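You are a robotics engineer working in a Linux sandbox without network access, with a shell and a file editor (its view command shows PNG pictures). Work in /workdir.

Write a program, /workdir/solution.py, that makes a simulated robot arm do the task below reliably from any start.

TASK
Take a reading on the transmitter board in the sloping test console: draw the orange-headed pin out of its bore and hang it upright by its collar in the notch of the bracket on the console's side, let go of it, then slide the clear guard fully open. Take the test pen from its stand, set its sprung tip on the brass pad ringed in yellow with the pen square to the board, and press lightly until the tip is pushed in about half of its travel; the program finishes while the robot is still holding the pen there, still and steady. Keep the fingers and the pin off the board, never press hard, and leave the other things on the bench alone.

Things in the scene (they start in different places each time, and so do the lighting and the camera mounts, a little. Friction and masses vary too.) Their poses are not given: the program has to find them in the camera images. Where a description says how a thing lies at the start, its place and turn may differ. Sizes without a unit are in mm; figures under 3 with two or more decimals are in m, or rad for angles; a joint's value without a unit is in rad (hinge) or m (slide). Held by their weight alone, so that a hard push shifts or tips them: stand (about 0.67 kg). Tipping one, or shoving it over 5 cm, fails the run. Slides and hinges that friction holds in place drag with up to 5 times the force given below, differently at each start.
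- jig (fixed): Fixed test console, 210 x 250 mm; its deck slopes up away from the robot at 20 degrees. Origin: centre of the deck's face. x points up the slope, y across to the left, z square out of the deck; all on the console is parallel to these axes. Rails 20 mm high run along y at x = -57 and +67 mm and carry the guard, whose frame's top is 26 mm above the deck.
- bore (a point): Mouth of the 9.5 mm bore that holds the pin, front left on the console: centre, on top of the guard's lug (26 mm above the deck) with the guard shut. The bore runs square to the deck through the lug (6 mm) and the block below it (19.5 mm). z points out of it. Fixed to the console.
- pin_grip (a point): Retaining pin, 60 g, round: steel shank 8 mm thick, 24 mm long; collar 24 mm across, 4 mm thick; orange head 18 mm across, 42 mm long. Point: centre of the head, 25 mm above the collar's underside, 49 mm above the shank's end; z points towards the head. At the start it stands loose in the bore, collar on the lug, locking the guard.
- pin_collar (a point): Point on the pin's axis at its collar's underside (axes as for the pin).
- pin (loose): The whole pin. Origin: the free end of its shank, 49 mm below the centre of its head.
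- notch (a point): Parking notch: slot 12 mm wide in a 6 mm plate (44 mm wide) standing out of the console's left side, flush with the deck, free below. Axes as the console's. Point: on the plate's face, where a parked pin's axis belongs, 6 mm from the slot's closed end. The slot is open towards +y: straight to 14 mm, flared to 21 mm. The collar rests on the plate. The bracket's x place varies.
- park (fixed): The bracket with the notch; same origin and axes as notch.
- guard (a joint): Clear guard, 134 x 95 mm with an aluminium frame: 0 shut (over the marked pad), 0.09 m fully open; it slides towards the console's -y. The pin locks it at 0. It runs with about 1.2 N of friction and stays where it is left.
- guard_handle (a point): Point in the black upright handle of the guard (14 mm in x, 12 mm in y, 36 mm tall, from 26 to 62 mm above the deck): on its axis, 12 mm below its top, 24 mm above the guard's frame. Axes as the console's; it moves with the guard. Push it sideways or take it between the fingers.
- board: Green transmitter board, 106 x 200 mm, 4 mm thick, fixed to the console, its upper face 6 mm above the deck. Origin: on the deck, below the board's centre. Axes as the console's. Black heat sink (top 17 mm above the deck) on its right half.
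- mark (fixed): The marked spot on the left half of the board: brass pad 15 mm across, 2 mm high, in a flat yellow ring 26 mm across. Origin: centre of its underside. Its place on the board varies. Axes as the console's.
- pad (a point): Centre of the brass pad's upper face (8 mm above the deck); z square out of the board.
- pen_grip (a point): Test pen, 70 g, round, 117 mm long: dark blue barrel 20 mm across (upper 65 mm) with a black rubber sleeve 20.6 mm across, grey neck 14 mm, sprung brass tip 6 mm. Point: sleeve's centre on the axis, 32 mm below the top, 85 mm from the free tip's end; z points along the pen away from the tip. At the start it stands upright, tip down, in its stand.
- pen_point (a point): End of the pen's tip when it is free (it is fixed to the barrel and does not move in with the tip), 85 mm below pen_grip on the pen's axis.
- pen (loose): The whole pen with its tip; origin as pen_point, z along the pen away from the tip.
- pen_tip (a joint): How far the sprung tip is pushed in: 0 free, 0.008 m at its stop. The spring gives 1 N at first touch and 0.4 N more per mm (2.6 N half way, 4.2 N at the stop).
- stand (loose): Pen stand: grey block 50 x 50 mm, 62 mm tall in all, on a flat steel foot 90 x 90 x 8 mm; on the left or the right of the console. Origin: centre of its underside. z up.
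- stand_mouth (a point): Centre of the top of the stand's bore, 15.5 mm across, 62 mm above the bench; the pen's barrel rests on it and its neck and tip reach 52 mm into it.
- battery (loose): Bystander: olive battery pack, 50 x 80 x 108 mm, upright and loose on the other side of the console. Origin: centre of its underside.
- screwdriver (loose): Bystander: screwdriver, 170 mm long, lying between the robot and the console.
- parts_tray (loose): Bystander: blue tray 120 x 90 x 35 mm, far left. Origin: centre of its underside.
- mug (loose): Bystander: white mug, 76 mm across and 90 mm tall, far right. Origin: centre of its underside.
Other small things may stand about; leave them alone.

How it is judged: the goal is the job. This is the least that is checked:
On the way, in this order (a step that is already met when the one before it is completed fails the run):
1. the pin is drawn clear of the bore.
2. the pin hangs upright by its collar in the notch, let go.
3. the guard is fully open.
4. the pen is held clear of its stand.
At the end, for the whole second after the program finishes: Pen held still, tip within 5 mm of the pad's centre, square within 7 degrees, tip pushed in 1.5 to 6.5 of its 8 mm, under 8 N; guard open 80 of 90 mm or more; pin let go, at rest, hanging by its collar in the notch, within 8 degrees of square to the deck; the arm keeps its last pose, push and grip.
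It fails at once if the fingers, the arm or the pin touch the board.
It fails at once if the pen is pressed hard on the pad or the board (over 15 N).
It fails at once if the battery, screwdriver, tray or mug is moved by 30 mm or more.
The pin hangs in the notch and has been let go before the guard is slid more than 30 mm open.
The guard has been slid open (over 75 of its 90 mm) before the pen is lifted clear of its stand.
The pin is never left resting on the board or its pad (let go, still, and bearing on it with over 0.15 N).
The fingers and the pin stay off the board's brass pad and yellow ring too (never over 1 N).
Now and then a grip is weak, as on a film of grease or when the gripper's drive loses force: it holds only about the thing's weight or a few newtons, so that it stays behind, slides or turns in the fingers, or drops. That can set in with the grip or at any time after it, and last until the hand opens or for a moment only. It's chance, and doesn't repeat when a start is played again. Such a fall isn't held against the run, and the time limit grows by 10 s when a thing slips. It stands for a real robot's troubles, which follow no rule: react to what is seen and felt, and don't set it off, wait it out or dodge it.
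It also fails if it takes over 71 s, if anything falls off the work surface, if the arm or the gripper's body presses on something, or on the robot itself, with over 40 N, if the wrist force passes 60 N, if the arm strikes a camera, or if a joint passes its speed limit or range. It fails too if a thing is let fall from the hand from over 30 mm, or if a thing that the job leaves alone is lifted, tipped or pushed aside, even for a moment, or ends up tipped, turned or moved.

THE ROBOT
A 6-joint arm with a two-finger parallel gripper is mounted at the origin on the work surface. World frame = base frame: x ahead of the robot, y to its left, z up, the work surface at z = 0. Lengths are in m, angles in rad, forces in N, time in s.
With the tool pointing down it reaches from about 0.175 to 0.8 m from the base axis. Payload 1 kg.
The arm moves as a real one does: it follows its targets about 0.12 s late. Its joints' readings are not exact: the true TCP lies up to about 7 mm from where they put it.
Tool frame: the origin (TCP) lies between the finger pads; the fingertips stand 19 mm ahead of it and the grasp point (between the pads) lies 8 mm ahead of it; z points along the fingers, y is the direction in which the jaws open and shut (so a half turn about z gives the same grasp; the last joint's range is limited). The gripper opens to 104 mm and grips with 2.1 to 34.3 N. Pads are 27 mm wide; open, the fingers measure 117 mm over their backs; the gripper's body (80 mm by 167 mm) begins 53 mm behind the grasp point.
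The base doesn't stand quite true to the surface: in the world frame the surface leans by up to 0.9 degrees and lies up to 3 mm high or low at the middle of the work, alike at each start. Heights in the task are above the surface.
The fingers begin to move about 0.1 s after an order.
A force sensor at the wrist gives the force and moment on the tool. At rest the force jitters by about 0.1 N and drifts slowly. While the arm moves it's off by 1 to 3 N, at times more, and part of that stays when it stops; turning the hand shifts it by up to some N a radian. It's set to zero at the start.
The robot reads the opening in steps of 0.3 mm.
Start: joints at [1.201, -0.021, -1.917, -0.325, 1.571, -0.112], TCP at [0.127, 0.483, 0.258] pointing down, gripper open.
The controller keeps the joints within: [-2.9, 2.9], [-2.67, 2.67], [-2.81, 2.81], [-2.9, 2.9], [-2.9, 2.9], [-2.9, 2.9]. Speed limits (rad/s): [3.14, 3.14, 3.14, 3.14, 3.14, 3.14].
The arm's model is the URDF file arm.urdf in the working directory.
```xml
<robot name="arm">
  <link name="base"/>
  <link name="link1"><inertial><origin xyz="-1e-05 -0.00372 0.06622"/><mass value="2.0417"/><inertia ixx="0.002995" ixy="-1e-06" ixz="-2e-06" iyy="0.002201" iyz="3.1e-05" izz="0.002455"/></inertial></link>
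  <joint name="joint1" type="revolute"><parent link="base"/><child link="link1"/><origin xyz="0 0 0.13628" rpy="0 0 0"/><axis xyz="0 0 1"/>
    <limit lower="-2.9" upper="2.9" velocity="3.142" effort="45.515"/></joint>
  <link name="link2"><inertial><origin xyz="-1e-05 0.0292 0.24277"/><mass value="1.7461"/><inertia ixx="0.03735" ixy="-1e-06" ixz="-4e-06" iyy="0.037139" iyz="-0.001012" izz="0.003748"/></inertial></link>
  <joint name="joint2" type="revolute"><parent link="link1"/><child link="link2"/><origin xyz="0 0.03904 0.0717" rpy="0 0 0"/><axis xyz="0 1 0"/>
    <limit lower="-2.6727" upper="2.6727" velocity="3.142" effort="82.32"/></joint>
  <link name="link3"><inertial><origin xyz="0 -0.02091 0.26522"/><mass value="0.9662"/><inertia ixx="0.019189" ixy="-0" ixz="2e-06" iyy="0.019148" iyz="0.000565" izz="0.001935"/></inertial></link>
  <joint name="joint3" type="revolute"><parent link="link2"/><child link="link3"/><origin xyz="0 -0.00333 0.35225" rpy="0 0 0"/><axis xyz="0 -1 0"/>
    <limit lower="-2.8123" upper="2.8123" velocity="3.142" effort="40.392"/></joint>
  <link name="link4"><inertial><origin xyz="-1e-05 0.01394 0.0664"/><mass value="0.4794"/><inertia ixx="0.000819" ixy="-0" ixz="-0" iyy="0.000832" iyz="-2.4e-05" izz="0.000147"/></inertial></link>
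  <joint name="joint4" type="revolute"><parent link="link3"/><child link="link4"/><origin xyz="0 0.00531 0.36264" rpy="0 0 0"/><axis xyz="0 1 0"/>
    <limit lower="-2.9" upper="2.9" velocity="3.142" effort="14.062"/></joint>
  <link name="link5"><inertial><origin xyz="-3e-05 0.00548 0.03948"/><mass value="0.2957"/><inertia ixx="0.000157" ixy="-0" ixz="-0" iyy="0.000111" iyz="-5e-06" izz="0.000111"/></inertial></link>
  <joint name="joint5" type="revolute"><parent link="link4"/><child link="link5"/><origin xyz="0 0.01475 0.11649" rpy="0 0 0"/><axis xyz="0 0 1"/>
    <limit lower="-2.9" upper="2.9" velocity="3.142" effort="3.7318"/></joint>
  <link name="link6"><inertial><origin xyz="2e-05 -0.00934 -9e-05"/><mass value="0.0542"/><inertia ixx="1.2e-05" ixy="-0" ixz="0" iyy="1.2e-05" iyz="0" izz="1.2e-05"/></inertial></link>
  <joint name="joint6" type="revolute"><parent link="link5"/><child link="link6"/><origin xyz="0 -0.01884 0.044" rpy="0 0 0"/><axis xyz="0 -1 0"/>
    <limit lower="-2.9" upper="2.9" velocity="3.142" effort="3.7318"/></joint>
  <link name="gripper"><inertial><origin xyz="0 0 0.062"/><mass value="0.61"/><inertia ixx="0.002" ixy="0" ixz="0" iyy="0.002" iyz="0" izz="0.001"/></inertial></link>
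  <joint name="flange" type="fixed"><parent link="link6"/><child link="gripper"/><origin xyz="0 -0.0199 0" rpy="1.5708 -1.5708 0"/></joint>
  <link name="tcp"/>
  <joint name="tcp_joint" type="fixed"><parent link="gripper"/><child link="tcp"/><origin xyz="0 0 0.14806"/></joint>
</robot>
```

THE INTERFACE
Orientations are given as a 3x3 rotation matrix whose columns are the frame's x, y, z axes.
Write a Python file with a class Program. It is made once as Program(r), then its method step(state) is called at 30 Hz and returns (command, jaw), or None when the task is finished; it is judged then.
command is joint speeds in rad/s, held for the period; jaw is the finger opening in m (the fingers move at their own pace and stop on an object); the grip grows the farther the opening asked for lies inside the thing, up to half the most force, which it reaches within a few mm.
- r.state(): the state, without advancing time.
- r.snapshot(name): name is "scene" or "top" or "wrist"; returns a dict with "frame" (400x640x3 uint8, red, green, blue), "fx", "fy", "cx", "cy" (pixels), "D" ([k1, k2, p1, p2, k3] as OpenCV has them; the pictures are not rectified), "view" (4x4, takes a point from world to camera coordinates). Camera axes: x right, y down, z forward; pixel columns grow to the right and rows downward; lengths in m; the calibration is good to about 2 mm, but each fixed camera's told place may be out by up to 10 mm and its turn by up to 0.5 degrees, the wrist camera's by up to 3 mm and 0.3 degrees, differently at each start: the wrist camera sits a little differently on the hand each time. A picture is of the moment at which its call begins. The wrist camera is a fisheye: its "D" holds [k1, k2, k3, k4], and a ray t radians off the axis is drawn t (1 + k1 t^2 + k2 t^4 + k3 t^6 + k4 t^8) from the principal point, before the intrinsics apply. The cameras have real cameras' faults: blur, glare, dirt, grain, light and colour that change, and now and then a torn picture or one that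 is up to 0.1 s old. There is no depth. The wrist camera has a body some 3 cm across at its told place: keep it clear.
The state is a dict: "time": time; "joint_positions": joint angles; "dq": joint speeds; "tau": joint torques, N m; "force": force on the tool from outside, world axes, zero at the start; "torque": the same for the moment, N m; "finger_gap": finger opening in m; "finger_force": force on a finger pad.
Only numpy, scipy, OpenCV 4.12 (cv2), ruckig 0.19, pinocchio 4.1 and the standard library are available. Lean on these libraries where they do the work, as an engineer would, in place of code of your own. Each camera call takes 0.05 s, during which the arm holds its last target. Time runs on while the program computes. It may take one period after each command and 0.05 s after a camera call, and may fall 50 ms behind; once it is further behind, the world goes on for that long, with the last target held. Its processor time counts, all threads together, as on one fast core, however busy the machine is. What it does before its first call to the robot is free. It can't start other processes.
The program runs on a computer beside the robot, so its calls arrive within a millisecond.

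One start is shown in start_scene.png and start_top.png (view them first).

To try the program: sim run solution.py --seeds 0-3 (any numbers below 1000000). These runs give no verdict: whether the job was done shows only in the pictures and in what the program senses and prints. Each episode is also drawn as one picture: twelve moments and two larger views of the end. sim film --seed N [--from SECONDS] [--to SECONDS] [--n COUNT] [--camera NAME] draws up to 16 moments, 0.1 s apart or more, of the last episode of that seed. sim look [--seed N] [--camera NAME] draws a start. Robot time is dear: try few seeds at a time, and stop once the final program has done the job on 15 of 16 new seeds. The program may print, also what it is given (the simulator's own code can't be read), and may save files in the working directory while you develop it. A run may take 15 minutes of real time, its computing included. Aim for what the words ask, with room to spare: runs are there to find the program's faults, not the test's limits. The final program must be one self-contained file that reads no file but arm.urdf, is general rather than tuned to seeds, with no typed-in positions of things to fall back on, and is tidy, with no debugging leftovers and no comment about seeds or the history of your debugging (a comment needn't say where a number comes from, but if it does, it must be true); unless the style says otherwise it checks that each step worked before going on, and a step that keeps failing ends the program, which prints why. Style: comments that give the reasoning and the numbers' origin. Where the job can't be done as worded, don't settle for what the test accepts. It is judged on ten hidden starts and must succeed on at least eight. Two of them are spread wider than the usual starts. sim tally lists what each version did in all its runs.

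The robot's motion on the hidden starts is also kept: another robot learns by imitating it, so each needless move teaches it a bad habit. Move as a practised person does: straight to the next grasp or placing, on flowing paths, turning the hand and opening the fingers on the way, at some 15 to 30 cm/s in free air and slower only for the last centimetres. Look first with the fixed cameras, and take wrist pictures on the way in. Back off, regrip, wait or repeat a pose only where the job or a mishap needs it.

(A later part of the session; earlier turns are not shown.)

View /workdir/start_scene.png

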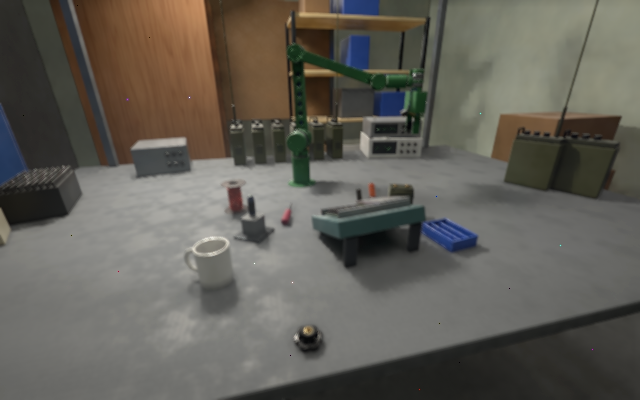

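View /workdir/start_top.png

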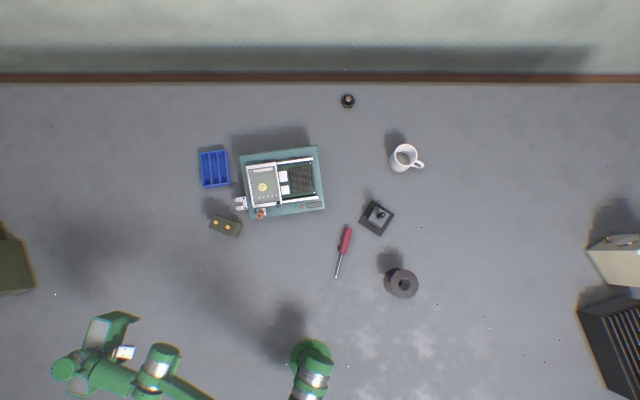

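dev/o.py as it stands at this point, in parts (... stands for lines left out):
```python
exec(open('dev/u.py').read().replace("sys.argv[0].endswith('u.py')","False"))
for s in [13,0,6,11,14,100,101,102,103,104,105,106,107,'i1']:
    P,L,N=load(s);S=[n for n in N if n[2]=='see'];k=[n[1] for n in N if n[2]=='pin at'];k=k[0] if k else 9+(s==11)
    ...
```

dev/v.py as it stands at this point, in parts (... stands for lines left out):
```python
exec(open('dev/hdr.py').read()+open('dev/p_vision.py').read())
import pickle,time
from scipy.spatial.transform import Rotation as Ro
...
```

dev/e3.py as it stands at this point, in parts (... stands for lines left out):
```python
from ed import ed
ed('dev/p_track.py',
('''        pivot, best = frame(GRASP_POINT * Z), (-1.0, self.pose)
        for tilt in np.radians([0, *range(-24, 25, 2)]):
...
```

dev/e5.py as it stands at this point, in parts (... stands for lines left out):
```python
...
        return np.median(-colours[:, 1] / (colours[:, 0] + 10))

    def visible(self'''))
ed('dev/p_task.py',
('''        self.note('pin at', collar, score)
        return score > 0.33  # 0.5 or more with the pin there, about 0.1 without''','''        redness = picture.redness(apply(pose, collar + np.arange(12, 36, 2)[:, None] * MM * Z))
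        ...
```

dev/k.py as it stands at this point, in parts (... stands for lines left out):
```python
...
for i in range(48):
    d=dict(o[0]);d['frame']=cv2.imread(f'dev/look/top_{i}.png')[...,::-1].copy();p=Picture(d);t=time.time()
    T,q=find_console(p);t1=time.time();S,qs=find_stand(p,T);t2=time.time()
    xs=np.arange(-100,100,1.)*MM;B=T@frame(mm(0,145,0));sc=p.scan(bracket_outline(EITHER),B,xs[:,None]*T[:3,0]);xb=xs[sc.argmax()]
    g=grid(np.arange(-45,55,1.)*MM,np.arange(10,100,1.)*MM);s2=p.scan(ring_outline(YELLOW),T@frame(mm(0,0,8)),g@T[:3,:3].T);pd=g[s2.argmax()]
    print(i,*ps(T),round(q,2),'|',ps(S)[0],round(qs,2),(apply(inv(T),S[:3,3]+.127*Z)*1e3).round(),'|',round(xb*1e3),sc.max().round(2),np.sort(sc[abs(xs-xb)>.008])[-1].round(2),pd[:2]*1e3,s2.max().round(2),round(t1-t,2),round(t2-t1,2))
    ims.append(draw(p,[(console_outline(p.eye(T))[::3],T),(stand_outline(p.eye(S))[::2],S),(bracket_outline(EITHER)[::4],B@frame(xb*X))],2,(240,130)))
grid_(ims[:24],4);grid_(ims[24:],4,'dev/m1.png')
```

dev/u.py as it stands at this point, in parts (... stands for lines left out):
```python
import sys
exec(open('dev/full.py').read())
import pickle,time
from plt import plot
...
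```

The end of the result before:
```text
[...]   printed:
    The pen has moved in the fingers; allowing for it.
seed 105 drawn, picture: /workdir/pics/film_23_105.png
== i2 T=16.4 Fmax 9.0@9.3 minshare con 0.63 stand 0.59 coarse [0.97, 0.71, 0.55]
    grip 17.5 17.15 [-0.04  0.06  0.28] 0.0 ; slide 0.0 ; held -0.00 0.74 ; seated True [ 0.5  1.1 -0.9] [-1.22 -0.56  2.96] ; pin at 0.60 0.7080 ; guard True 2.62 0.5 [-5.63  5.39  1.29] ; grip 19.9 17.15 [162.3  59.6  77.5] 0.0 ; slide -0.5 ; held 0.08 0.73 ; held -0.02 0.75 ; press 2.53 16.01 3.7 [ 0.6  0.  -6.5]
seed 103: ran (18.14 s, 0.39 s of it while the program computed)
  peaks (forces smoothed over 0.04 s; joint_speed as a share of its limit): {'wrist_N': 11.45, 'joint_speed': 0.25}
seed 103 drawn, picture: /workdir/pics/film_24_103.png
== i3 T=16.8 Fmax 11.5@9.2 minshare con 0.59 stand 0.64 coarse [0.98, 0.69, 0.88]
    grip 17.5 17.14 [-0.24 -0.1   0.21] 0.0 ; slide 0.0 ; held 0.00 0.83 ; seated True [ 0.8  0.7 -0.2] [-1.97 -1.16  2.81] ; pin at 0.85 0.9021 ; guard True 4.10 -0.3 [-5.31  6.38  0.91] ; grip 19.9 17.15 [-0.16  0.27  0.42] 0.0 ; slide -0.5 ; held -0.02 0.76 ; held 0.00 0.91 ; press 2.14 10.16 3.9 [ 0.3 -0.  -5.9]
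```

```bash
cd /workdir; cat > dev/o.py <<'E'
exec(open('dev/u.py').read().replace("sys.argv[0].endswith('u.py')","False"))
ims=[]
for s in sys.argv[1:]:
    P,L,N=load(s);parts=iter([PIN,PEN,PEN,PEN,PEN,PEN,PEN,PEN])
    for n in N:
        if n[2]=='held':
          print(s,*[fmt(a) for a in n[3:]]);p=wp(P[n[1]]);part=PIN if n[5][2,3]<.07 else PEN
          im=cv2.resize((255*(p.rgb[195:285,310:360,::-1]/255)**.7).astype('u1'),None,fx=6,fy=6,interpolation=cv2.INTER_CUBIC)
          for u in p.place(np.vstack([part.top,part.lower]),p.tool@n[5])[0]: cv2.circle(im,tuple(((u-[310,195]+.5)*6).astype(int)),1,(255,0,255),-1)
          ims.append(im)
grid_(ims,6)
curves(L,13.5,30)
E
python dev/o.py i1 i2 i3
```

View /workdir/dev/m.png

View /workdir/dev/m1.png

```text
i1 0.1283 0.6187 [-2.3  0.  38. ][  0.  -2. 180.] 0.0000
i1 0.0000 0.7443 [ 0.  0. 91.][  0.   0. 180.] -0.0005
i1 0.0792 0.6600 [ 0.  0. 91.][  0.   0. 180.] -0.0005
i2 -0.0013 0.7447 [ 0.  0. 32.][  0.   0. 180.] 0.0000
i2 0.0818 0.7284 [ -3.    0.  101.5][  0.   0. 180.] 0.0000
i2 -0.0167 0.7470 [ -3.    0.  101.5][  0.   0. 180.] 0.0000
i3 0.0000 0.8285 [ 0.  0. 32.][  0.   0. 180.] 0.0000
i3 -0.0220 0.7595 [ 0.  0. 96.][  0.   0. 180.] 0.0000
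i3 0.0000 0.9060 [ 0.  0. 96.][  0.   0. 180.] 0.0000
```

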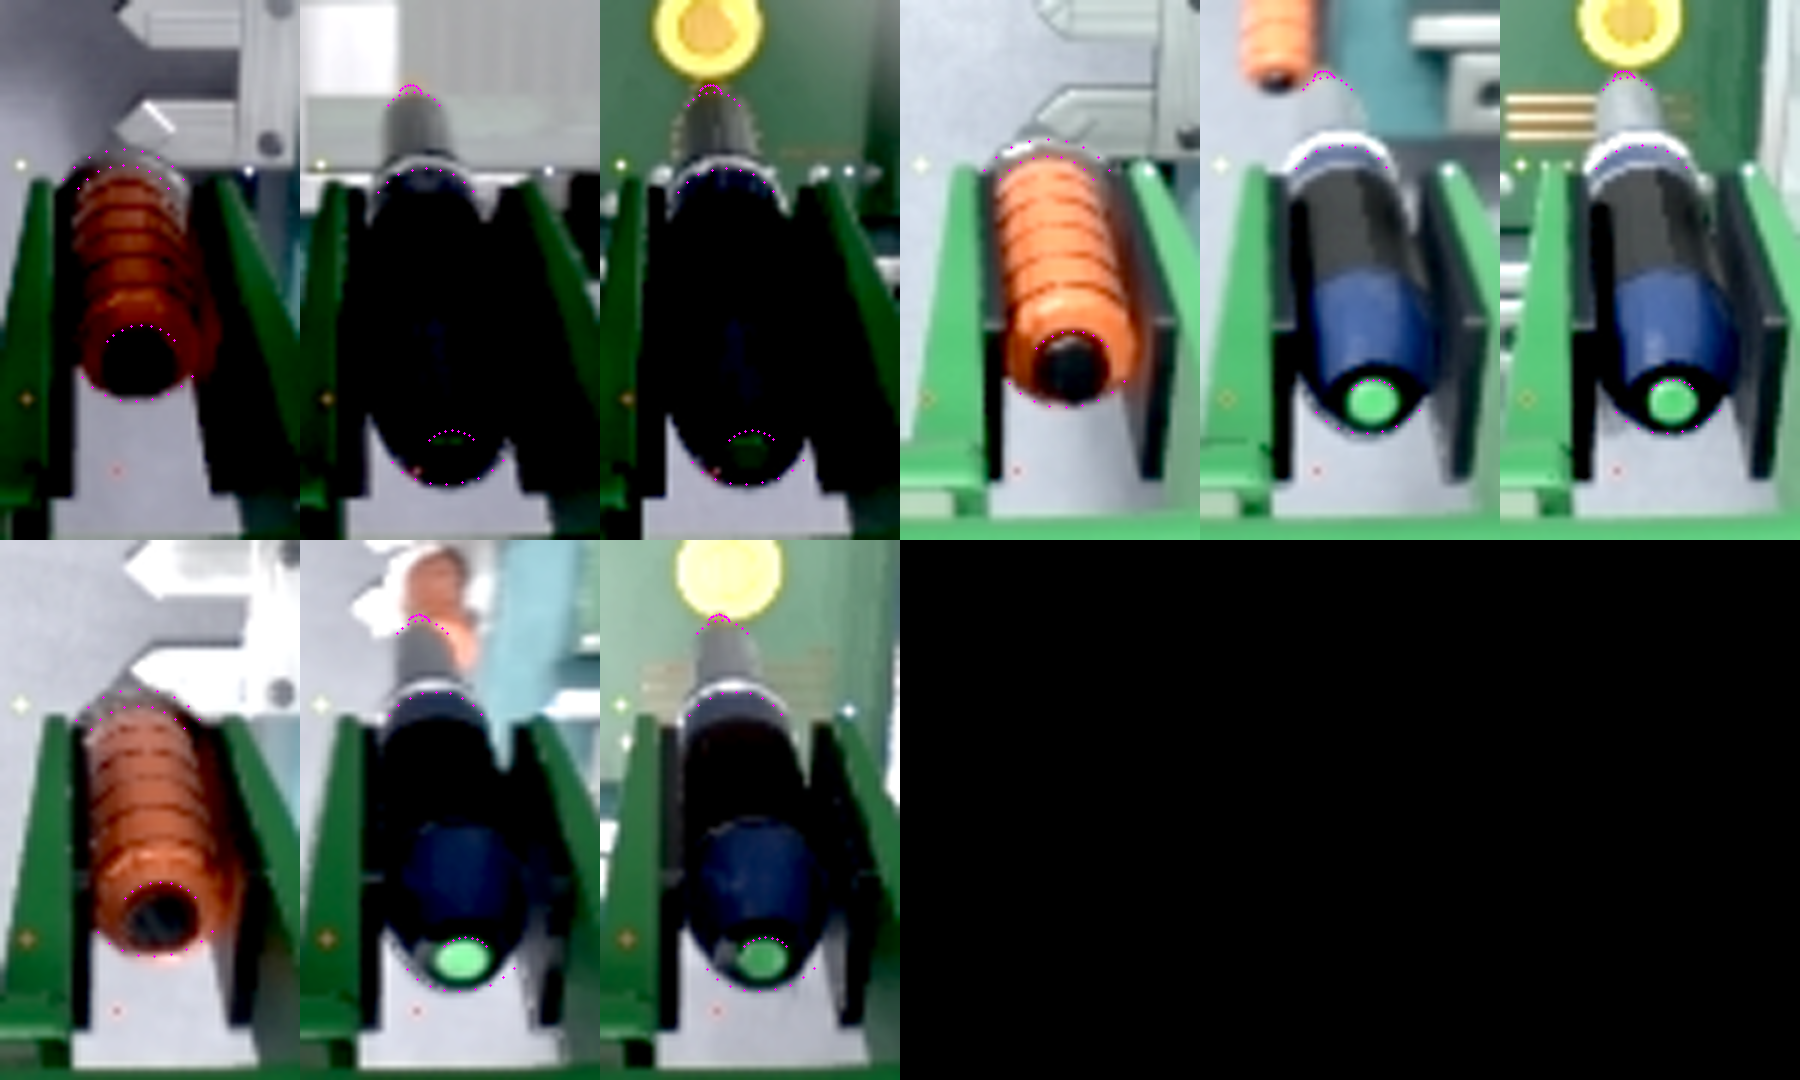

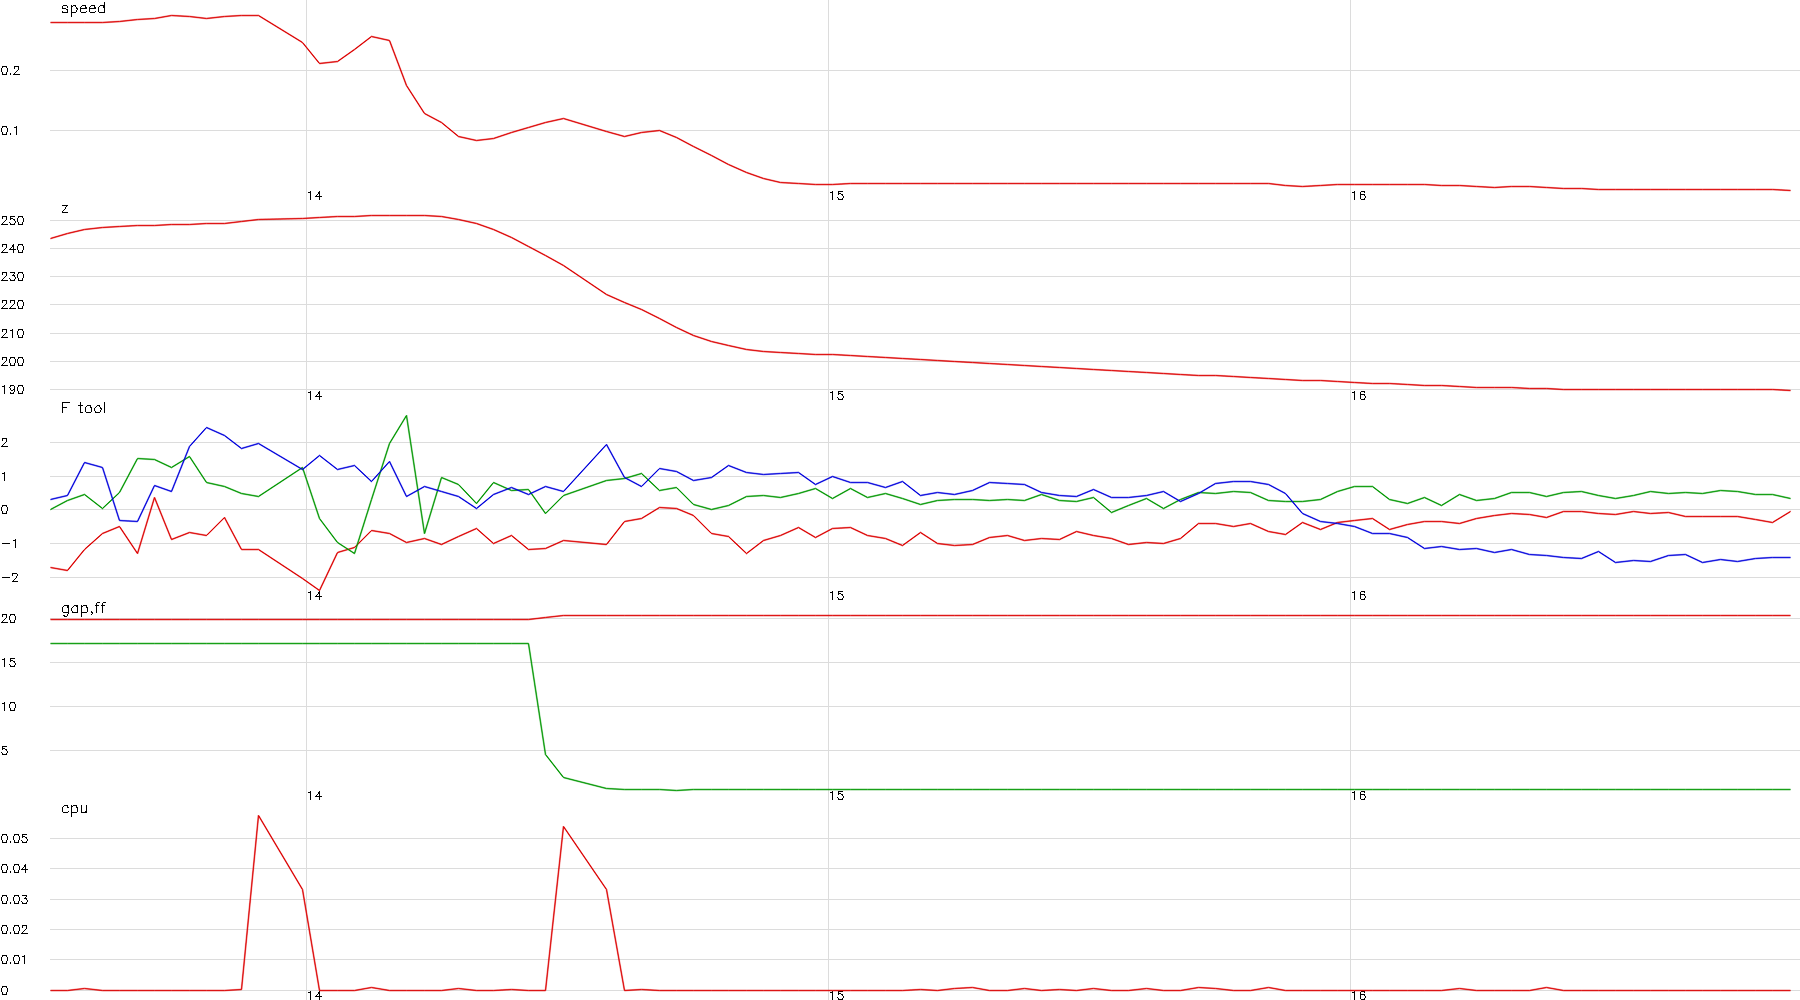

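```bash
cd /workdir; cat > dev/e6.py <<'E'
from ed import ed
ed('dev/p_vision.py',
('''def stand_outline(eye, with_pen=True):
    parts = [box_outline(STAND_FOOT, eye, EITHER), box_outline(STAND_BLOCK, eye, EITHER)]
    solids = [STAND_BLOCK]
    if with_pen:
        parts.append(cylinder_outline(STAND_MOUTH, 58 * MM, 10 * MM, eye, DARK, (False, False)))
        solids.append(post(STAND_MOUTH, 65 * MM, 7 * MM))
    outline = np.vstack(parts)
''','''def stand_outline(eye):
    # Its metal may look lighter or darker than the bench; the pen's barrel is always dark.
    outline = np.vstack([box_outline(STAND_FOOT, eye, EITHER), box_outline(STAND_BLOCK, eye, EITHER),
                         cylinder_outline(STAND_MOUTH, 58 * MM, 10 * MM, eye, DARK, rims=False)])
    solids = [STAND_BLOCK, post(STAND_MOUTH, 65 * MM, 7 * MM)]
'''),
("look, ends=(True, True)):","look, rims=True):"),
('''    arc = bearing + np.linspace(-1.1, 1.1, 7)
    if ends[0]:
        parts.append(circle(foot, radius, look, arc))
    if ends[1]:
        parts.append(circle(foot + height * Z, radius, look, arc + np.pi))
''','''    if rims:
        arc = bearing + np.linspace(-1.1, 1.1, 7)
        parts += [circle(foot, radius, look, arc), circle(foot + height * Z, radius, look, arc + np.pi)]
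'''),
("def bracket_outline(look):","def bracket_outline():"),("polyline(np.array(corners) * MM, look, SPACING / 2)","polyline(np.array(corners) * MM, EITHER, SPACING / 2)"),
("def ring_outline(look):","def ring_outline():"),("13 * MM, look)","13 * MM, YELLOW)"),
("grid([0.35, 0.65], [-0.3, 0, 0.3])","grid([0.35, 0.65], [-0.45, -0.15, 0.15, 0.45])"),
('''

# In pixels. One edge sample is good to about 0.3, but neighbours share their errors.
EDGE_ERROR = 1.2
BLOOM = 0.5
''',''),
("SPACING = 4 * MM\n","SPACING = 4 * MM\nEDGE_ERROR = 1.2  # pixels; more than one sample's error, as neighbours share theirs\nBLOOM = 0.5  # pixels by which bright parts typically spill over their edges\n"),
('''def box(x, y, z):
''','''def box(x, y, z):
    """Low and high corners, from three ranges in mm."""
'''),
("def box_outline(box, eye","def box_outline(solid, eye"),("np.array([eye < box[0], eye > box[1]])","np.array([eye < solid[0], eye > solid[1]])"),("ends = box.copy()","ends = solid.copy()"),("box[side_i, i], box[side_j, j]","solid[side_i, i], solid[side_j, j]"),("- box.mean(0)","- solid.mean(0)"),
("def top_face(box, look):\n    (x0, y0, _), (x1, y1, z) = box","def top_face(solid, look):\n    (x0, y0, _), (x1, y1, z) = solid"),
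("# rest were measured in wrist pictures rectified on the 210 x 250 mm deck.","# rest were measured in camera pictures, scaled by the 210 x 250 mm deck."),
("DECK_HEIGHT = 92 * MM","DECK_HEIGHT = 93 * MM  # of its centre over the base; only a first guess for the search"),
('''    results = [(lie, 0.0)]
    up = lie[2, :3]
    upright = block_diag(np.eye(3) * 0.015 ** 2 - np.outer(up, up) * 0.014 ** 2,
                         np.eye(3) * 0.01 ** 2 + np.outer(up, up) * 0.1 ** 2)
''','''    results = [(lie, 0.0)]
    # It stands on the bench: free to shift and turn on it, but hardly to rise or lean.
    axes = block_diag(lie[:3, :3], lie[:3, :3])
    upright = axes.T @ covariance([15, 15, 5], [0.6, 0.6, 6]) @ axes
'''),
("def covariance(shift_mm, turn_deg):\n",'def covariance(shift_mm, turn_deg):\n    """Covariance of a step (see nudge) from standard deviations, one for all axes or three."""\n'),
("    # It is square, so a quarter turn covers every way it can stand.","    # It stands to one side of the console. It is square, so a quarter turn covers all."),
("    # Its deck faces the robot, give or take 35 degrees.","    # It stands ahead of the robot with its deck facing it, give or take 35 degrees."))
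ed('dev/p_track.py',
("        self.seen_from, self.sightings = None, 0\n","        self.seen_from = None\n"),("        self.sightings += 1\n",""),
('''        return self.evidence.max() > 0.3 * 0.5 ** 4

    def place(self):
        near = norm(self.places - self.places[self.evidence.argmax()], axis=1) < 4 * MM
''','''        """Whether one place stands out from all others."""
        return self.evidence.max() > 1.3 * self.evidence[~self.near_best(8 * MM)].max()

    def near_best(self, radius):
        return norm(self.places - self.places[self.evidence.argmax()], axis=1) < radius

    def place(self):
        near = self.near_best(4 * MM)
'''),
('''the frame that the joint readings give."""''','''the frame that the joint readings give.
    It counts as seen if `least_share` of its outline lies on edges."""'''),
("        guess = self.pose\n","        # The fit reaches only five pixels, so after a coarse start slide the outline about first.\n        guess = self.pose\n"),
("FREE_SPEED = 0.28\nTURN_SPEED = 1.3\nJOINT_SPEED = 2.4  # three quarters of the limit","FREE_SPEED = 0.28  # m/s, within the 15 to 30 cm/s asked for in free air\nTURN_SPEED = 1.3  # rad/s of the hand\nJOINT_SPEED = 2.4  # rad/s, three quarters of the limit"),
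("        self.hurry = []\n","        self.hurry = []  # extra path time for each of the coming periods\n"),
('''because the arm lags by 0.12 s."""''','''because the arm lags by 0.12 s.
        The first 1.5 N are ignored, as the sensor is that far out in motion."""'''),
("    def command(self):\n",'    def command(self):\n        """Advance the strokes; return the joint speeds that take the target there, and the jaw."""\n'),
("    def twist(self):\n",'    def twist(self):\n        """The hand\'s velocity and rate of turn."""\n'),
("    def move(self, goal, speed=FREE_SPEED, accel=1.0):\n",'    def move(self, goal, speed=FREE_SPEED, accel=1.0):\n        """Add the stroke that makes the hand end at `goal`."""\n'),
("    def slide(self, picture):\n",'    def slide(self, picture):\n        """How far the part has slid out of the fingers since it was last measured."""\n'),
("repeats to about 0.5 mm","repeats to about 1 mm"))
s=open('dev/p_task.py').read();a=s.index("    def draw(");b=s.index("    # -- The pin")
s=s[:a]+'''    def grip(self, part):
        """Close on a part, letting the hand be drawn on to it rather than bend it."""
        arm = self.arm
        yield from self.wait(0.1)  # with the fingers' own delay, the hand is then at rest
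        arm.jaw = part.width - 10 * MM  # far enough inside for the full 17 N
        free = arm.force(3)
        for _ in range(9):
            yield
            arm.give(arm.force() - free, arm.tool[:3, :3].T)
        held = Held(part, (yield from self.look()))
        self.note('grip', arm.gap, arm.state['finger_force'], held.pose[2, 3])
        if abs(arm.gap - part.width) > 3 * MM:
            raise Stuck(f"the fingers did not close on the {part.name}")
        return held

    def draw(self, part, rise, speed):
        """Grip a part that stands in a bore and start to draw it out; returns that stroke.
        If the grip proves weak while the part is still in there, set it back and regrip."""
        arm = self.arm
        grasp = arm.pose(finished=True)
        up = -grasp[:3, 2]

        def weak(_push=None):  # under half the usual force on the pads
            return arm.state["finger_force"] < 8

        for _ in range(TRIES):
            held = yield from self.grip(part)
            free = arm.force(3)
            lift = arm.move_by(rise * up, speed, 0.6)
            went_weak = yield from self.until(lift, rise - 0.014, weak)
            slide = held.slide((yield from self.look()))
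            self.note('slide', slide)
            if not (went_weak or weak() or slide > 2.5 * MM):
                self.held = held
                return lift
            print(f"Weak grip on the {part.name}; gripping again.")
            arm.halt()
            raised = (arm.pose() - grasp)[:3, 3] @ up - slide
            back = arm.move_by(-max(raised - 6 * MM, 0) * up, 0.05)  # it may slide on meanwhile
            yield from self.until(back, stop=lambda push: push @ up > 4, free=free)
            arm.jaw = OPEN
            yield from self.wait(0.2)
            yield from self.until(arm.move(grasp, 0.1))
        raise Stuck(f"the {part.name} will not stay in the fingers")

'''+s[b:];open('dev/p_task.py','w').write(s)
ed('dev/p_task.py',
("bracket_outline(EITHER)","bracket_outline()"),("ring_outline(YELLOW)","ring_outline()"),
('''        picture = Picture(self.robot.snapshot("wrist"))
        step, _, share = picture.fit(hand_outline(self.arm.gap), self.arm.tool,
                                     covariance(2, 0.2), (7, 4, 2.5, 1.5))
        self.note('hand', step, share)
        if share > 0.6:
            self.mount_error = nudge(step)
''','''        for _ in range(TRIES):
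            picture = Picture(self.robot.snapshot("wrist"))
            step, _, share = picture.fit(hand_outline(self.arm.gap), self.arm.tool,
                                         covariance(2, 0.2), (7, 4, 2.5, 1.5))
            self.note('hand', step, share)
            if share > 0.6:  # it is 0.9 or more in a usable picture
                self.mount_error = nudge(step)
                break
        else:
            print("The fingers are not clear in the wrist camera; trusting its told place.")
'''),
("                if share < 0.35:\n","                if share < 0.35:  # true finds give about 0.5 to 0.8, false ones 0.1\n"),
("                self.console = Track(pose, covariance([12, 12, 6], [1, 1, 2]), 0.25)\n","                self.track_console(pose)\n"),
("            self.console = Track(find_console(picture)[0], covariance(4, 1), 0.25)\n","            self.track_console(find_console(picture)[0])\n"),
("    def track_stand(self, pose):\n","""    # A fixed camera's 10 mm and 0.5 degrees and the arm's 7 mm make about 12 mm of doubt.
    def track_console(self, pose):
        self.console = Track(pose, covariance([12, 12, 6], [1, 1, 2]), 0.25)

    def track_stand(self, pose):
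"""),
("                if name == \"top\":\n","                if name == \"top\":  # 3 mm a pixel, against the wrist camera's 1\n"),
('''        span = np.arange(-4, 5) * MM
        score = picture.scan(head_outline(picture.eye(pose), collar), pose,
                             grid(span, span) @ pose[:3, :3].T).max()
        redness = picture.redness(apply(pose, collar + np.arange(12, 36, 2)[:, None] * MM * Z))
        self.note('pin at', collar, score, redness)
        return score > 0.25 and redness > 0.05''','''        shifts = grid(np.arange(-4, 5) * MM, np.arange(-4, 8) * MM)
        scores = picture.scan(head_outline(picture.eye(pose), collar), pose, shifts @ pose[:3, :3].T)
        axis = collar + shifts[scores.argmax()] + np.arange(12, 36, 2)[:, None] * MM * Z
        self.note('pin at', collar, scores.max(), picture.redness(apply(pose, axis)))
        # With the pin there these are about 0.4 and 0.25 at the least; bench and deck are not red.
        return scores.max() > 0.25 and picture.redness(apply(pose, axis)) > 0.12'''),
("            lift = yield from self.draw(PEN, 0.14, 0.22)\n            yield from self.until(lift, 0.14 - 0.056)","            lift = yield from self.draw(PEN, 0.145, 0.22)\n            yield from self.until(lift, 0.145 - 0.056)"),
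("# The tip rises to 0.15 m, above all on the bench; it leaves the bore after 52 mm.","# The tip rises to 0.155 m, over console and parked pin; it leaves the bore after 52 mm."),
("push @ up > 3)\n        if not early","push @ up > 3.5)\n        if not early"),
("# Sight is good to about 3 mm in height,","# Sight can be 3 mm out in height,"),
('''            if abs(force - PRESS) < 0.5:  # within 1.25 mm of half way
''','''            if abs(force - PRESS) < 0.45:  # within about 1 mm of half way
                miss = (inv(self.over(self.pad.place())) @ arm.tool)[:2, 3]
                print(f"Holding the pen on the pad with {force:.1f} N, "
                      f"{norm(miss) / MM:.1f} mm off its centre by the joint readings.")
'''),
("# half the wrist's limit, and twice what the job needs","# N: half the wrist's limit, far more than the job needs"),
('''        raise Stuck(f"could not {aim}''','''        raise Stuck(f"could not {aim}'''),
("    def persist(self, attempt, aim):\n",'    def persist(self, attempt, aim):\n        """Repeat a step, which takes up from wherever things are, until it reports success."""\n'),
('print("It slipped out of the fingers.")','print(f"The {lost} slipped out of the fingers.")'),("except Dropped:","except Dropped as lost:"),
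("                self.held = None\n                self.job.throw(Dropped())","                lost, self.held = self.held.part.name, None\n                self.job.throw(Dropped(lost))"),
('"""The fingers have closed on nothing."""','"""The named part has left the fingers."""'),
('Stuck("the pin has fallen")','Stuck("the pin has fallen, and only a standing pin can be picked up")'),
('Stuck("the pen has fallen")','Stuck("the pen has fallen, and it can be picked up only from its stand")'),
("        for search in (False, True, True):\n","        for search in (False, True, True):  # a bad picture, or else a bad first guess\n"),
("        return self.opening > GUARD_TRAVEL - 3 * MM","        return self.opening > GUARD_TRAVEL - 3 * MM"),
("        if at_stop and short < 3.5 * MM:\n            self.opening = GUARD_TRAVEL\n        else:\n","        if at_stop and short < 3.5 * MM:  # the stop was felt where it should be\n            self.opening = GUARD_TRAVEL\n        else:  # see how far it got\n"),
("        jammed = yield from","        # It drags with up to 6 N, so three times that is a jam.\n        jammed = yield from"),
("        yield from self.until(arm.move_by(0.036 * up, 0.2), 0.026)","        yield from self.until(arm.move_by(0.036 * up, 0.2), 0.026)  # up over the handle"),
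("            # The target runs 1.2 mm ahead of the hand, so decide 2 mm after the touch.\n","            # The target runs 1.2 mm ahead of the hand, so decide 2 mm after the touch.\n            # A real touch then gives about 10 N^2 of evidence.\n"),
)
E
python dev/e6.py; cat >> dev/build.sh <<'E'
python - <<'P'
import re
s=open('dev/full.py').read()
s=s.replace("    def note(self, *a): pass\n\n","")
s=''.join(l for l in s.splitlines(True) if not re.match(r'\s*self\.(note\(|margin =|share =)',l))
open('dev/final.py','w').write(s)
P
E
sh dev/build.sh; cp dev/final.py solution.py; wc solution.py; awk 'length>100' solution.py; sed -n '/^class WristPicture/,$p' solution.py | sed -n '/^# The job/,$p'
```

```bash
cd /workdir; sed -i 's/bracket_outline(EITHER)/bracket_outline()/g; s/ring_outline(YELLOW)/ring_outline()/' dev/k.py; python dev/k.py | awk '{print}' | cut -c1-130 | sed -n '1,48p' | awk -F'|' '{print $1,$2}' | cut -c1-100 | head -50 | awk 'NR%4==0'; sh dev/inj.sh 103 "'pen',1.9,999,0.67" i3; sh dev/inj.sh 101 "'pin',-1,0,0" i4
```

```text
 1142  6787 52951 solution.py
        parts += [circle(foot, radius, look, arc), circle(foot + height * Z, radius, look, arc + np.pi)]
        parts += [line(mm(105, -125, 0), mm(105, 125, 0), Z, EITHER), box_outline(HANDLE, eye, DARK)]
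    outline = np.vstack([box_outline(STAND_FOOT, eye, EITHER), box_outline(STAND_BLOCK, eye, EITHER),
        gx, gy = (cv2.remap(g, pixels, None, cv2.INTER_LINEAR) for g in self.gradient(channel, blur))
        return super().hidden(points) | blocked(apply(inv(self.tool), points), self.eye(self.tool), hand)
        step, info, share = picture.fit(outline, guess, 2 * doubt + covariance(1, 0.3), (5, 3, 2, 1.5))
        scores = picture.scan(head_outline(picture.eye(pose), collar), pose, shifts @ pose[:3, :3].T)
            at_stop = yield from self.until(creep, 0, lambda f: f @ back > drag + 2.5, [across, up], free)
        yield from self.until(arm.move_by(-(touch + HALF_TRAVEL + arm.pose()[:3, 3] @ up) * up, 0.01, 0.3))
# The job
# ---------------------------------------------------------------------------
OPEN = 40 * MM  # about 10 mm of play each side of pin and pen; kept for pushing the guard
FINGER_BACK = 7.4 * MM  # a finger's thickness where it meets the top of the handle
PEN_SEAT = 10 * MM  # height of the tip in the stand: 62 mm less the 52 that reach into it
PRELOAD, SPRING_RATE, HALF_TRAVEL = 1.0, 400.0, 4 * MM  # the sprung tip, in N, N/m and m
PRESS = PRELOAD + SPRING_RATE * HALF_TRAVEL
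TRIES = 4


class Stuck(Exception):
    """The job cannot go on."""


class Dropped(Exception):
    """The named part has left the fingers."""


def fit_spring(depths, pushes):
    """Match the spring's law to forces logged on the way down. Returns the depth of first
    touch, the sensor's offset, and how much better (N^2) that fits than no touch at all."""
    touches = np.arange(depths[0], depths[-1] + MM, 0.1 * MM)
    travel = depths - touches[:, None]
    errors = pushes - (travel > 0) * (PRELOAD + SPRING_RATE * travel)
    best = errors.var(1).argmin()
    return touches[best], errors[best].mean(), (pushes.var() - errors[best].var()) * len(depths)


class Program:
    def __init__(self, r):
        self.robot, self.arm = r, Arm()
        self.mount_error = np.eye(4)
        self.console = self.stand = self.held = None
        self.pen_in_stand = True
        self.opening, self.pin_in_bore = 0.0, True
        # The bracket may be anywhere along the left side, the pad on the board's left half.
        self.notch = Spot(bracket_outline(), grid(np.arange(-90, 90, 0.5) * MM, [NOTCH_Y]))
        self.pad = Spot(ring_outline(),
                        grid(np.arange(-36, 47) * MM, np.arange(20, 91) * MM) + PAD_HEIGHT * Z)
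        self.job = self.run()

    def step(self, state):
        arm = self.arm
        arm.read(state)
        try:
            if norm(arm.force()) > 30:  # N: half the wrist's limit, far more than the job needs
                raise Stuck("the hand has run into something")
            if self.held and arm.gap < self.held.part.width - 5 * MM:
                lost, self.held = self.held.part.name, None
                self.job.throw(Dropped(lost))
            else:
                next(self.job)
        except StopIteration:
            return None
        except Stuck as reason:
            print(f"Stopped at {state['time']:.1f} s: {reason}.")
            return None
        return arm.command()

    def run(self):
        self.survey()
        self.arm.jaw = OPEN
        yield from self.persist(self.move_pin, "hang the pin in the notch")
        yield from self.persist(self.open_guard, "open the guard")
        yield from self.persist(self.take_reading, "hold the pen on the pad")

    def persist(self, attempt, aim):
        """Repeat a step, which takes up from wherever things are, until it reports success."""
        for _ in range(TRIES):
            try:
                if (yield from attempt()):
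                    return
            except Dropped as lost:
                print(f"The {lost} slipped out of the fingers.")
                self.arm.halt()
                self.arm.jaw = OPEN
                yield from self.wait(0.5)  # for it to come to rest
        raise Stuck(f"could not {aim} in {TRIES} tries")

    # -- Looking --------------------------------------------------------------

    def survey(self):
        """Before moving: calibrate the wrist camera on the fingers, and find the work."""
        for _ in range(TRIES):
            picture = Picture(self.robot.snapshot("wrist"))
            step, _, share = picture.fit(hand_outline(self.arm.gap), self.arm.tool,
                                         covariance(2, 0.2), (7, 4, 2.5, 1.5))
            if share > 0.6:  # it is 0.9 or more in a usable picture
                self.mount_error = nudge(step)
                break
        else:
            print("The fingers are not clear in the wrist camera; trusting its told place.")
        # Glare can blind the top camera; the scene camera is then the coarser second best.
        stands = []
        for name in ("top", "scene", "top", "scene"):
            picture = Picture(self.robot.snapshot(name))
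            if self.console is None:
                pose, share = find_console(picture)
                if share < 0.35:  # true finds give about 0.5 to 0.8, false ones 0.1
                    continue
                self.track_console(pose)
                if name == "top":  # 3 mm a pixel, against the wrist camera's 1
                    self.notch.update(picture, pose, weight=0.3)
                    self.pad.update(picture, pose, weight=0.3)
            stands.append(find_stand(picture, self.console.pose))
            if stands[-1][1] > 0.5:
                break
        if self.console is None:
            raise Stuck("neither fixed camera shows the console")
        self.track_stand(max(stands, key=lambda found: found[1])[0])

    # A fixed camera's 10 mm and 0.5 degrees and the arm's 7 mm make about 12 mm of doubt.
    def track_console(self, pose):
        self.console = Track(pose, covariance([12, 12, 6], [1, 1, 2]), 0.25)

    def track_stand(self, pose):
        self.stand = Track(pose, covariance([12, 12, 4], [0.8, 0.8, 3]), 0.4)

    def look(self):
        """Take a wrist picture. The call freezes the arm's target for 0.05 s; that time is
        made up over two periods before and two after, so the hand does not falter."""
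        if self.arm.strokes:
            self.arm.hurry = [0.05 / 4] * 4
            yield from self.wait(2 * PERIOD)
        return WristPicture(self.robot.snapshot("wrist"), self.arm, self.mount_error)

    def see_console(self, picture, search=False):
        if search:
            self.track_console(find_console(picture)[0])
        seen = self.console.update(
            picture, lambda eye: console_outline(eye, self.opening, self.pin_in_bore))
        if seen is not None:
            if self.opening == 0:
                self.notch.update(picture, seen)
            self.pad.update(picture, seen)
        return seen is not None

    def see_stand(self, picture, search=False):
        if search:
            self.track_stand(find_stand(picture, self.console.pose)[0])
        seen = self.stand.update(picture, stand_outline)
        return seen is not None

    def recheck(self):
        """With a part in the hand: look at the console, and at how the part sits."""
        picture = yield from self.look()
        self.see_console(picture)
        yield  # the two together take longer than one period allows
        if self.held.update(picture):
            print(f"The {self.held.part.name} has moved in the fingers; allowing for it.")

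    def pin_stands_at(self, collar, picture):
        pose = self.console.pose
        shifts = grid(np.arange(-4, 5) * MM, np.arange(-4, 8) * MM)
        scores = picture.scan(head_outline(picture.eye(pose), collar), pose, shifts @ pose[:3, :3].T)
        axis = collar + shifts[scores.argmax()] + np.arange(12, 36, 2)[:, None] * MM * Z
        # With the pin there these are about 0.4 and 0.25 at the least; bench and deck are not red.
        return scores.max() > 0.25 and picture.redness(apply(pose, axis)) > 0.12

    # -- Moving ---------------------------------------------------------------

    def wait(self, seconds):
        for _ in range(round(seconds / PERIOD)):
            yield

    def until(self, stroke, left=0.0, stop=None, give=(), free=None):
        """Run until only `left` of a stroke remains. Halts and returns True if `stop(push)`
        holds first, and yields to pushes along the axes `give`. Pushes are reckoned from
        the force `free`, or from the present one, because the sensor's zero wanders."""
        free = self.arm.force(4) if free is None else free
        while not stroke.done() and stroke.left() > left:
            yield
            push = self.arm.force() - free
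            if stop and stop(push):
                self.arm.halt()
                return True
            self.arm.give(push, give)
        return False

    def over(self, point):
        """The hand's pose that stands the held part on a point of the console."""
        return self.console.pose @ frame(point) @ inv(self.held.pose)

    def reach(self, goal, see, name):
        """Swing over a grasp and sink on to it in one curve, looking three times on the way."""
        arm = self.arm

        def above():  # fingertips 40 mm or more over the top of the pin or pen
            return goal() @ frame(-0.085 * Z)

        travel = arm.move(above())
        yield from self.until(travel, 0.085)
        seen = see((yield from self.look()))
        for search in (False, True, True):  # a bad picture, or else a bad first guess
            if not seen:
                yield from self.until(travel)
                seen = see((yield from self.look()), search)
                travel = arm.move(above())
        if not seen:
            raise Stuck(f"the wrist camera cannot find the {name}")
        arm.move(above(), 0.15)
        yield from self.until(travel, 0.045)
        descent = arm.move(goal(), 0.18, 0.6)
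        for left in (0.06, 0.01):
            yield from self.until(descent, left)
            see((yield from self.look()))
            trim = arm.move(goal(), 0.05, 0.6)
        yield from self.until(descent)
        yield from self.until(trim)

    def grip(self, part):
        """Close on a part, letting the hand be drawn on to it rather than bend it."""
        arm = self.arm
        yield from self.wait(0.1)  # with the fingers' own delay, the hand is then at rest
        arm.jaw = part.width - 10 * MM  # far enough inside for the full 17 N
        free = arm.force(3)
        for _ in range(9):
            yield
            arm.give(arm.force() - free, arm.tool[:3, :3].T)
        held = Held(part, (yield from self.look()))
        if abs(arm.gap - part.width) > 3 * MM:
            raise Stuck(f"the fingers did not close on the {part.name}")
        return held

    def draw(self, part, rise, speed):
        """Grip a part that stands in a bore and start to draw it out; returns that stroke.
        If the grip proves weak while the part is still in there, set it back and regrip."""
        arm = self.arm
        grasp = arm.pose(finished=True)
        up = -grasp[:3, 2]

        def weak(_push=None):  # under half the usual force on the pads
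            return arm.state["finger_force"] < 8

        for _ in range(TRIES):
            held = yield from self.grip(part)
            free = arm.force(3)
            lift = arm.move_by(rise * up, speed, 0.6)
            went_weak = yield from self.until(lift, rise - 0.014, weak)
            slide = held.slide((yield from self.look()))
            if not (went_weak or weak() or slide > 2.5 * MM):
                self.held = held
                return lift
            print(f"Weak grip on the {part.name}; gripping again.")
            arm.halt()
            raised = (arm.pose() - grasp)[:3, 3] @ up - slide
            back = arm.move_by(-max(raised - 6 * MM, 0) * up, 0.05)  # it may slide on meanwhile
            yield from self.until(back, stop=lambda push: push @ up > 4, free=free)
            arm.jaw = OPEN
            yield from self.wait(0.2)
            yield from self.until(arm.move(grasp, 0.1))
        raise Stuck(f"the {part.name} will not stay in the fingers")

    # -- The pin --------------------------------------------------------------

    def move_pin(self):
        arm = self.arm
        if not self.held:
            if not self.pin_in_bore:  # an earlier try lost it
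                yield from self.until(arm.move_by(0.04 * self.console.pose[:3, 2]))
                picture = yield from self.look()
                if self.pin_stands_at(self.notch.place(), picture):
                    return True
                self.pin_in_bore = self.pin_stands_at(BORE, picture)
                if not self.pin_in_bore:
                    raise Stuck("the pin has fallen, and only a standing pin can be picked up")
            yield from self.reach(
                lambda: self.console.pose @ frame(BORE + (PIN.grip + GRASP_POINT) * Z, DOWN),
                self.see_console, "console")
            if not self.notch.found():
                raise Stuck("no camera shows the bracket")
            lift = yield from self.draw(PIN, 0.040, 0.12)
            self.pin_in_bore = False
            yield from self.until(lift, 0.014)  # the 24 mm shank is out
        return (yield from self.hang_pin())

    def hang_pin(self):
        """Sink the shank past the prongs' ends, slide it in, and set the collar down."""
        arm = self.arm
        across, outward, up = self.console.pose[:3, :3].T

        def at(y, z):
            return self.over(self.notch.place() + mm(0, y, z))

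        # At 64 mm the shank's end passes 14 mm over the guard; 22 mm out it is past the flare.
        carry = arm.move(at(22, 64), 0.24)
        yield from self.until(carry, 0.04)
        descent = arm.move(at(22, 5), 0.15, 0.6)
        yield from self.until(descent, 0.05)
        yield from self.recheck()
        arm.move(at(22, 5), 0.1)
        free = arm.force(4)
        blocked = yield from self.until(descent, 0.012, lambda push: push @ up > 6, free=free)
        if not blocked:
            slide = arm.move(at(0, 2.5), 0.06, 0.4)
            yield from self.until(slide, 0.0003, lambda push: norm(push) > 8, [across], free)
            blocked = (arm.pose() - at(0, 0))[:3, 3] @ outward > 5 * MM
        if not blocked:
            def on_plate(push):  # higher up, a light push is only the shank rubbing the slot
                return push @ up > (1.5 if (arm.tool - at(0, 0))[:3, 3] @ up < 1.5 * MM else 4)

            lower = arm.move_by(-0.014 * up, 0.008, 0.3)
            seated = yield from self.until(lower, 0, on_plate, [across, outward], free)
            blocked = not seated
        if blocked:
            print("The pin did not go into the notch; backing out.")
            yield from self.until(arm.move(at(22, 12), 0.06), 0.003)
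            return False
        self.held, arm.jaw = None, OPEN
        yield from self.wait(0.2)
        rise = arm.move_by(0.05 * up, 0.18)  # fingertips 17 mm over the pin's top
        yield from self.until(rise, 0.044)
        for _ in range(3):
            if self.pin_stands_at(self.notch.place(), (yield from self.look())):
                yield from self.until(rise, 0.022)
                return True
        return False

    # -- The guard ------------------------------------------------------------

    def open_guard(self):
        """Push the handle along with the back of a finger, which needs no grip."""
        arm = self.arm
        across, back, up = self.console.pose[:3, :3].T

        def at(opening):  # fingertips 15 mm down the handle, 21 mm over the guard's frame
            y = HANDLE[1, 1] + FINGER_BACK + OPEN / 2 - opening
            return self.console.pose @ frame((HANDLE[:, 0].mean(), y, 0.066), DOWN)

        # The hand is level 20 mm short of the handle, so that it does not rub down it.
        yield from self.until(arm.move(at(self.opening - 0.022), 0.22), 0.018)
        free = arm.force(6)
        push = arm.move(at(GUARD_TRAVEL - 0.004), 0.15, 0.6)
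        # It drags with up to 6 N, so three times that is a jam.
        jammed = yield from self.until(push, 0.01, lambda f: f @ back > 18, [across, up], free)
        drag = (arm.force(8) - free) @ back
        at_stop = False
        if not jammed:
            yield from self.until(push, 0.002)
            creep = arm.move_by(-0.02 * back, 0.014, 0.3)  # the drag can hold the arm 7 mm back
            at_stop = yield from self.until(creep, 0, lambda f: f @ back > drag + 2.5, [across, up], free)
        short = (arm.tool - at(GUARD_TRAVEL))[:3, 3] @ back
        release = arm.move_by(0.008 * back, 0.1)
        picture = yield from self.look()
        if at_stop and short < 3.5 * MM:  # the stop was felt where it should be
            self.opening = GUARD_TRAVEL
        else:  # see how far it got
            pose, openings = self.console.pose, np.arange(0, 91) * MM
            outline = guard_outline(picture.eye(pose) + (GUARD_TRAVEL - short) * Y)
            self.opening = openings[picture.scan(outline, pose, -openings[:, None] * back).argmax()]
        self.see_console(picture)
        yield from self.until(release, 0.006)
        yield from self.until(arm.move_by(0.036 * up, 0.2), 0.026)  # up over the handle
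        return self.opening > GUARD_TRAVEL - 3 * MM

    # -- The pen --------------------------------------------------------------

    def pen_grasp(self):
        """Upright over the stand, with the hand turned as it will be over the console."""
        up = self.stand.pose[:3, 2]
        left = unit(np.cross(up, self.console.pose[:3, 0]))
        point = apply(self.stand.pose, (PEN_SEAT + PEN.grip + GRASP_POINT) * Z)
        return frame(point, np.c_[np.cross(left, up), left, up] @ DOWN)

    def take_reading(self):
        if not self.held:
            if not self.pen_in_stand:
                raise Stuck("the pen has fallen, and it can be picked up only from its stand")
            yield from self.reach(self.pen_grasp, self.see_stand, "pen")
            # The tip rises to 0.155 m, over console and parked pin; it leaves the bore after 52 mm.
            lift = yield from self.draw(PEN, 0.145, 0.22)
            yield from self.until(lift, 0.145 - 0.056)
            self.pen_in_stand = False
        return (yield from self.press())

    def press(self):
        arm = self.arm

        def at(height):
            return self.over(self.pad.place() + height * Z)

        carry = arm.move(at(0.06))
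        yield from self.until(carry, 0.085)
        yield from self.recheck()
        if not self.pad.found():
            yield from self.until(carry)
            yield from self.recheck()
            if not self.pad.found():
                raise Stuck("no camera shows the yellow ring")
        arm.move(at(0.06), 0.15)
        yield from self.until(carry, 0.035)
        # Sight can be 3 mm out in height, so the last 8 mm are done by feel.
        descent = arm.move(at(0.008), 0.12, 0.5)
        yield from self.until(descent, 0.03)
        yield from self.recheck()
        arm.move(at(0.008), 0.08)
        up = self.console.pose[:3, 2]
        early = yield from self.until(descent, 0.001, lambda push: push @ up > 3.5)
        if not early and (yield from self.feel_for_pad()):
            return True
        print("The pen did not settle on the pad; lifting it to try again.")
        yield from self.until(arm.move_by(0.04 * up, 0.15), 0.01)
        return False

    def feel_for_pad(self):
        """Creep down, find the spring's first touch, and go half its travel beyond."""
        arm = self.arm
        up = self.console.pose[:3, 2]
        creep = arm.move_by(-0.022 * up, 0.01, 0.3)
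        yield from self.wait(0.15)  # the force error of the fast descent dies away
        depths, pushes = [], []
        while True:
            yield
            depths.append(-arm.tool[:3, 3] @ up)
            pushes.append(arm.force(1) @ up)
            touch, free, evidence = fit_spring(np.array(depths), np.array(pushes))
            # The target runs 1.2 mm ahead of the hand, so decide 2 mm after the touch.
            # A real touch then gives about 10 N^2 of evidence.
            if evidence > 3 and depths[-1] > touch + 2 * MM:
                break
            if creep.done() or pushes[-1] - pushes[0] > 4:
                arm.halt()
                return False
        arm.halt()
        yield from self.until(arm.move_by(-(touch + HALF_TRAVEL + arm.pose()[:3, 3] @ up) * up, 0.01, 0.3))
        for _ in range(TRIES):
            yield from self.wait(0.45)
            force = arm.force(7) @ up - free
            if abs(force - PRESS) < 0.45:  # within about 1 mm of half way
                miss = (inv(self.over(self.pad.place())) @ arm.tool)[:2, 3]
                print(f"Holding the pen on the pad with {force:.1f} N, "
                      f"{norm(miss) / MM:.1f} mm off its centre by the joint readings.")
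                return True
            if force > PRESS:
                yield from self.until(arm.move_by((force - PRESS) / SPRING_RATE * up, 0.01, 0.3))
            else:  # the pen is giving way in the fingers: follow it until it takes the load
                yield from self.until(arm.move_by(-0.012 * up, 0.008, 0.3), 0,
                                      lambda push: push @ up > PRESS - 0.3, free=free * up)
        return False
```

```text
3 [ 665.5 -128.4   98.9] [  0.93 -20.82   0.19] 0.75   [586.7 212.    1.1] 0.6 [-58. 342.  52.] 
7 [653.9 -81.3 104.6] [-11.79 -19.71   0.11] 0.74   [519.9 201.1   1.7] 0.8 [-170.  249.   86.] 
11 [570.1 298.6  91.8] [ 17.97 -19.98   0.04] 0.11   [ 255.  -294.4   -0.1] 0.36 [-442. -467.  198.]
15 [576.8 -97.4  93.2] [-17.15 -19.57  -0.19] 0.72   [ 420.7 -396.     0.1] 0.55 [ -46. -332.   51.]
19 [578.3 -59.6  92. ] [-15.89 -19.76   0.05] 0.74   [ 451.8 -364.6   -0.3] 0.46 [ -24. -328.   46.]
23 [591.6 -77.5  88. ] [-15.39 -19.67   0.11] 0.73   [441.3 218.4   1. ] 0.82 [-197.  246.  112.] 
27 [709.5  85.4  96.5] [ -8.17 -19.93   0.12] 0.67   [559.  402.2   0.7] 0.61 [-172.  292.   95.] 
31 [674.4 -77.4  83.5] [ -3.46 -19.57   0.3 ] 0.71   [516.7 250.7   0.9] 0.77 [-152.  318.  100.] 
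35 [587.  -88.7 104.6] [ 15.58 -19.26  -0.33] 0.66   [ 469.9 -411.2    0.6] 0.64 [-181. -280.   86.]
39 [693.9 -74.9  91.1] [ -7.19 -19.91   0.26] 0.68   [ 573.2 -387.1   -0.4] 0.58 [ -64. -325.   62.]
43 [686.9 -74.5 109.9] [ 10.29 -19.43   0.1 ] 0.76   [ 557.3 -348.5    2.7] 0.86 [-160. -246.   78.]
47 [603.1 -72.4 109.7] [-12.79 -20.56   0.17] 0.74   [454.6 210.8   0.3] 0.72 [-188.  244.   89.] 
seed 103: ran (15.65 s, 0.37 s of it while the program computed)
  peaks (forces smoothed over 0.04 s; joint_speed as a share of its limit): {'wrist_N': 10.86, 'joint_speed': 0.25}
  printed:
    Stopped at 14.3 s: no camera shows the yellow ring.
seed 103 drawn, picture: /workdir/pics/film_25_103.png
== i3 T=14.3 Fmax 11.0@9.2 minshare con 0.60 stand 0.63 coarse [0.98, 0.69, 0.88]
    grip 17.5 17.14 32.0 ; slide 0.0 ; held 0.00 0.84 ; seated True [ 0.5  0.6 -0.1] [-1.38 -0.8   1.88] ; pin at 0.85 1.0320 ; guard True 3.48 -0.3 [-5.04  6.12  1.29] ; grip 19.9 17.15 96.0 ; slide -0.5 ; held -0.02 0.76 ; held -0.01 0.70
seed 101: ran (18.07 s, 0.32 s of it while the program computed)
  peaks (forces smoothed over 0.04 s; joint_speed as a share of its limit): {'wrist_N': 13.25, 'joint_speed': 0.3}
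  printed:
    Holding the pen on the pad with 2.4 N, 0.5 mm off its centre by the joint readings.
seed 101 drawn, picture: /workdir/pics/film_26_101.png
== i4 T=16.8 Fmax 12.9@9.4 minshare con 0.67 stand 0.77 coarse [0.98, 0.63, 0.56]
    grip 17.5 17.14 32.0 ; slide 0.0 ; held 0.00 0.89 ; seated True [0.6 0.6 0.1] [-1.24 -0.25  2.11] ; pin at 0.39 1.7444 ; guard True 3.00 0.2 [-6.62  7.32  2.23] ; grip 19.9 17.13 91.5 ; slide -0.5 ; held -0.02 0.88 ; held 0.02 0.81 ; press 2.44 12.44 3.8 [ 0.6 -0.1 -4.2]
```

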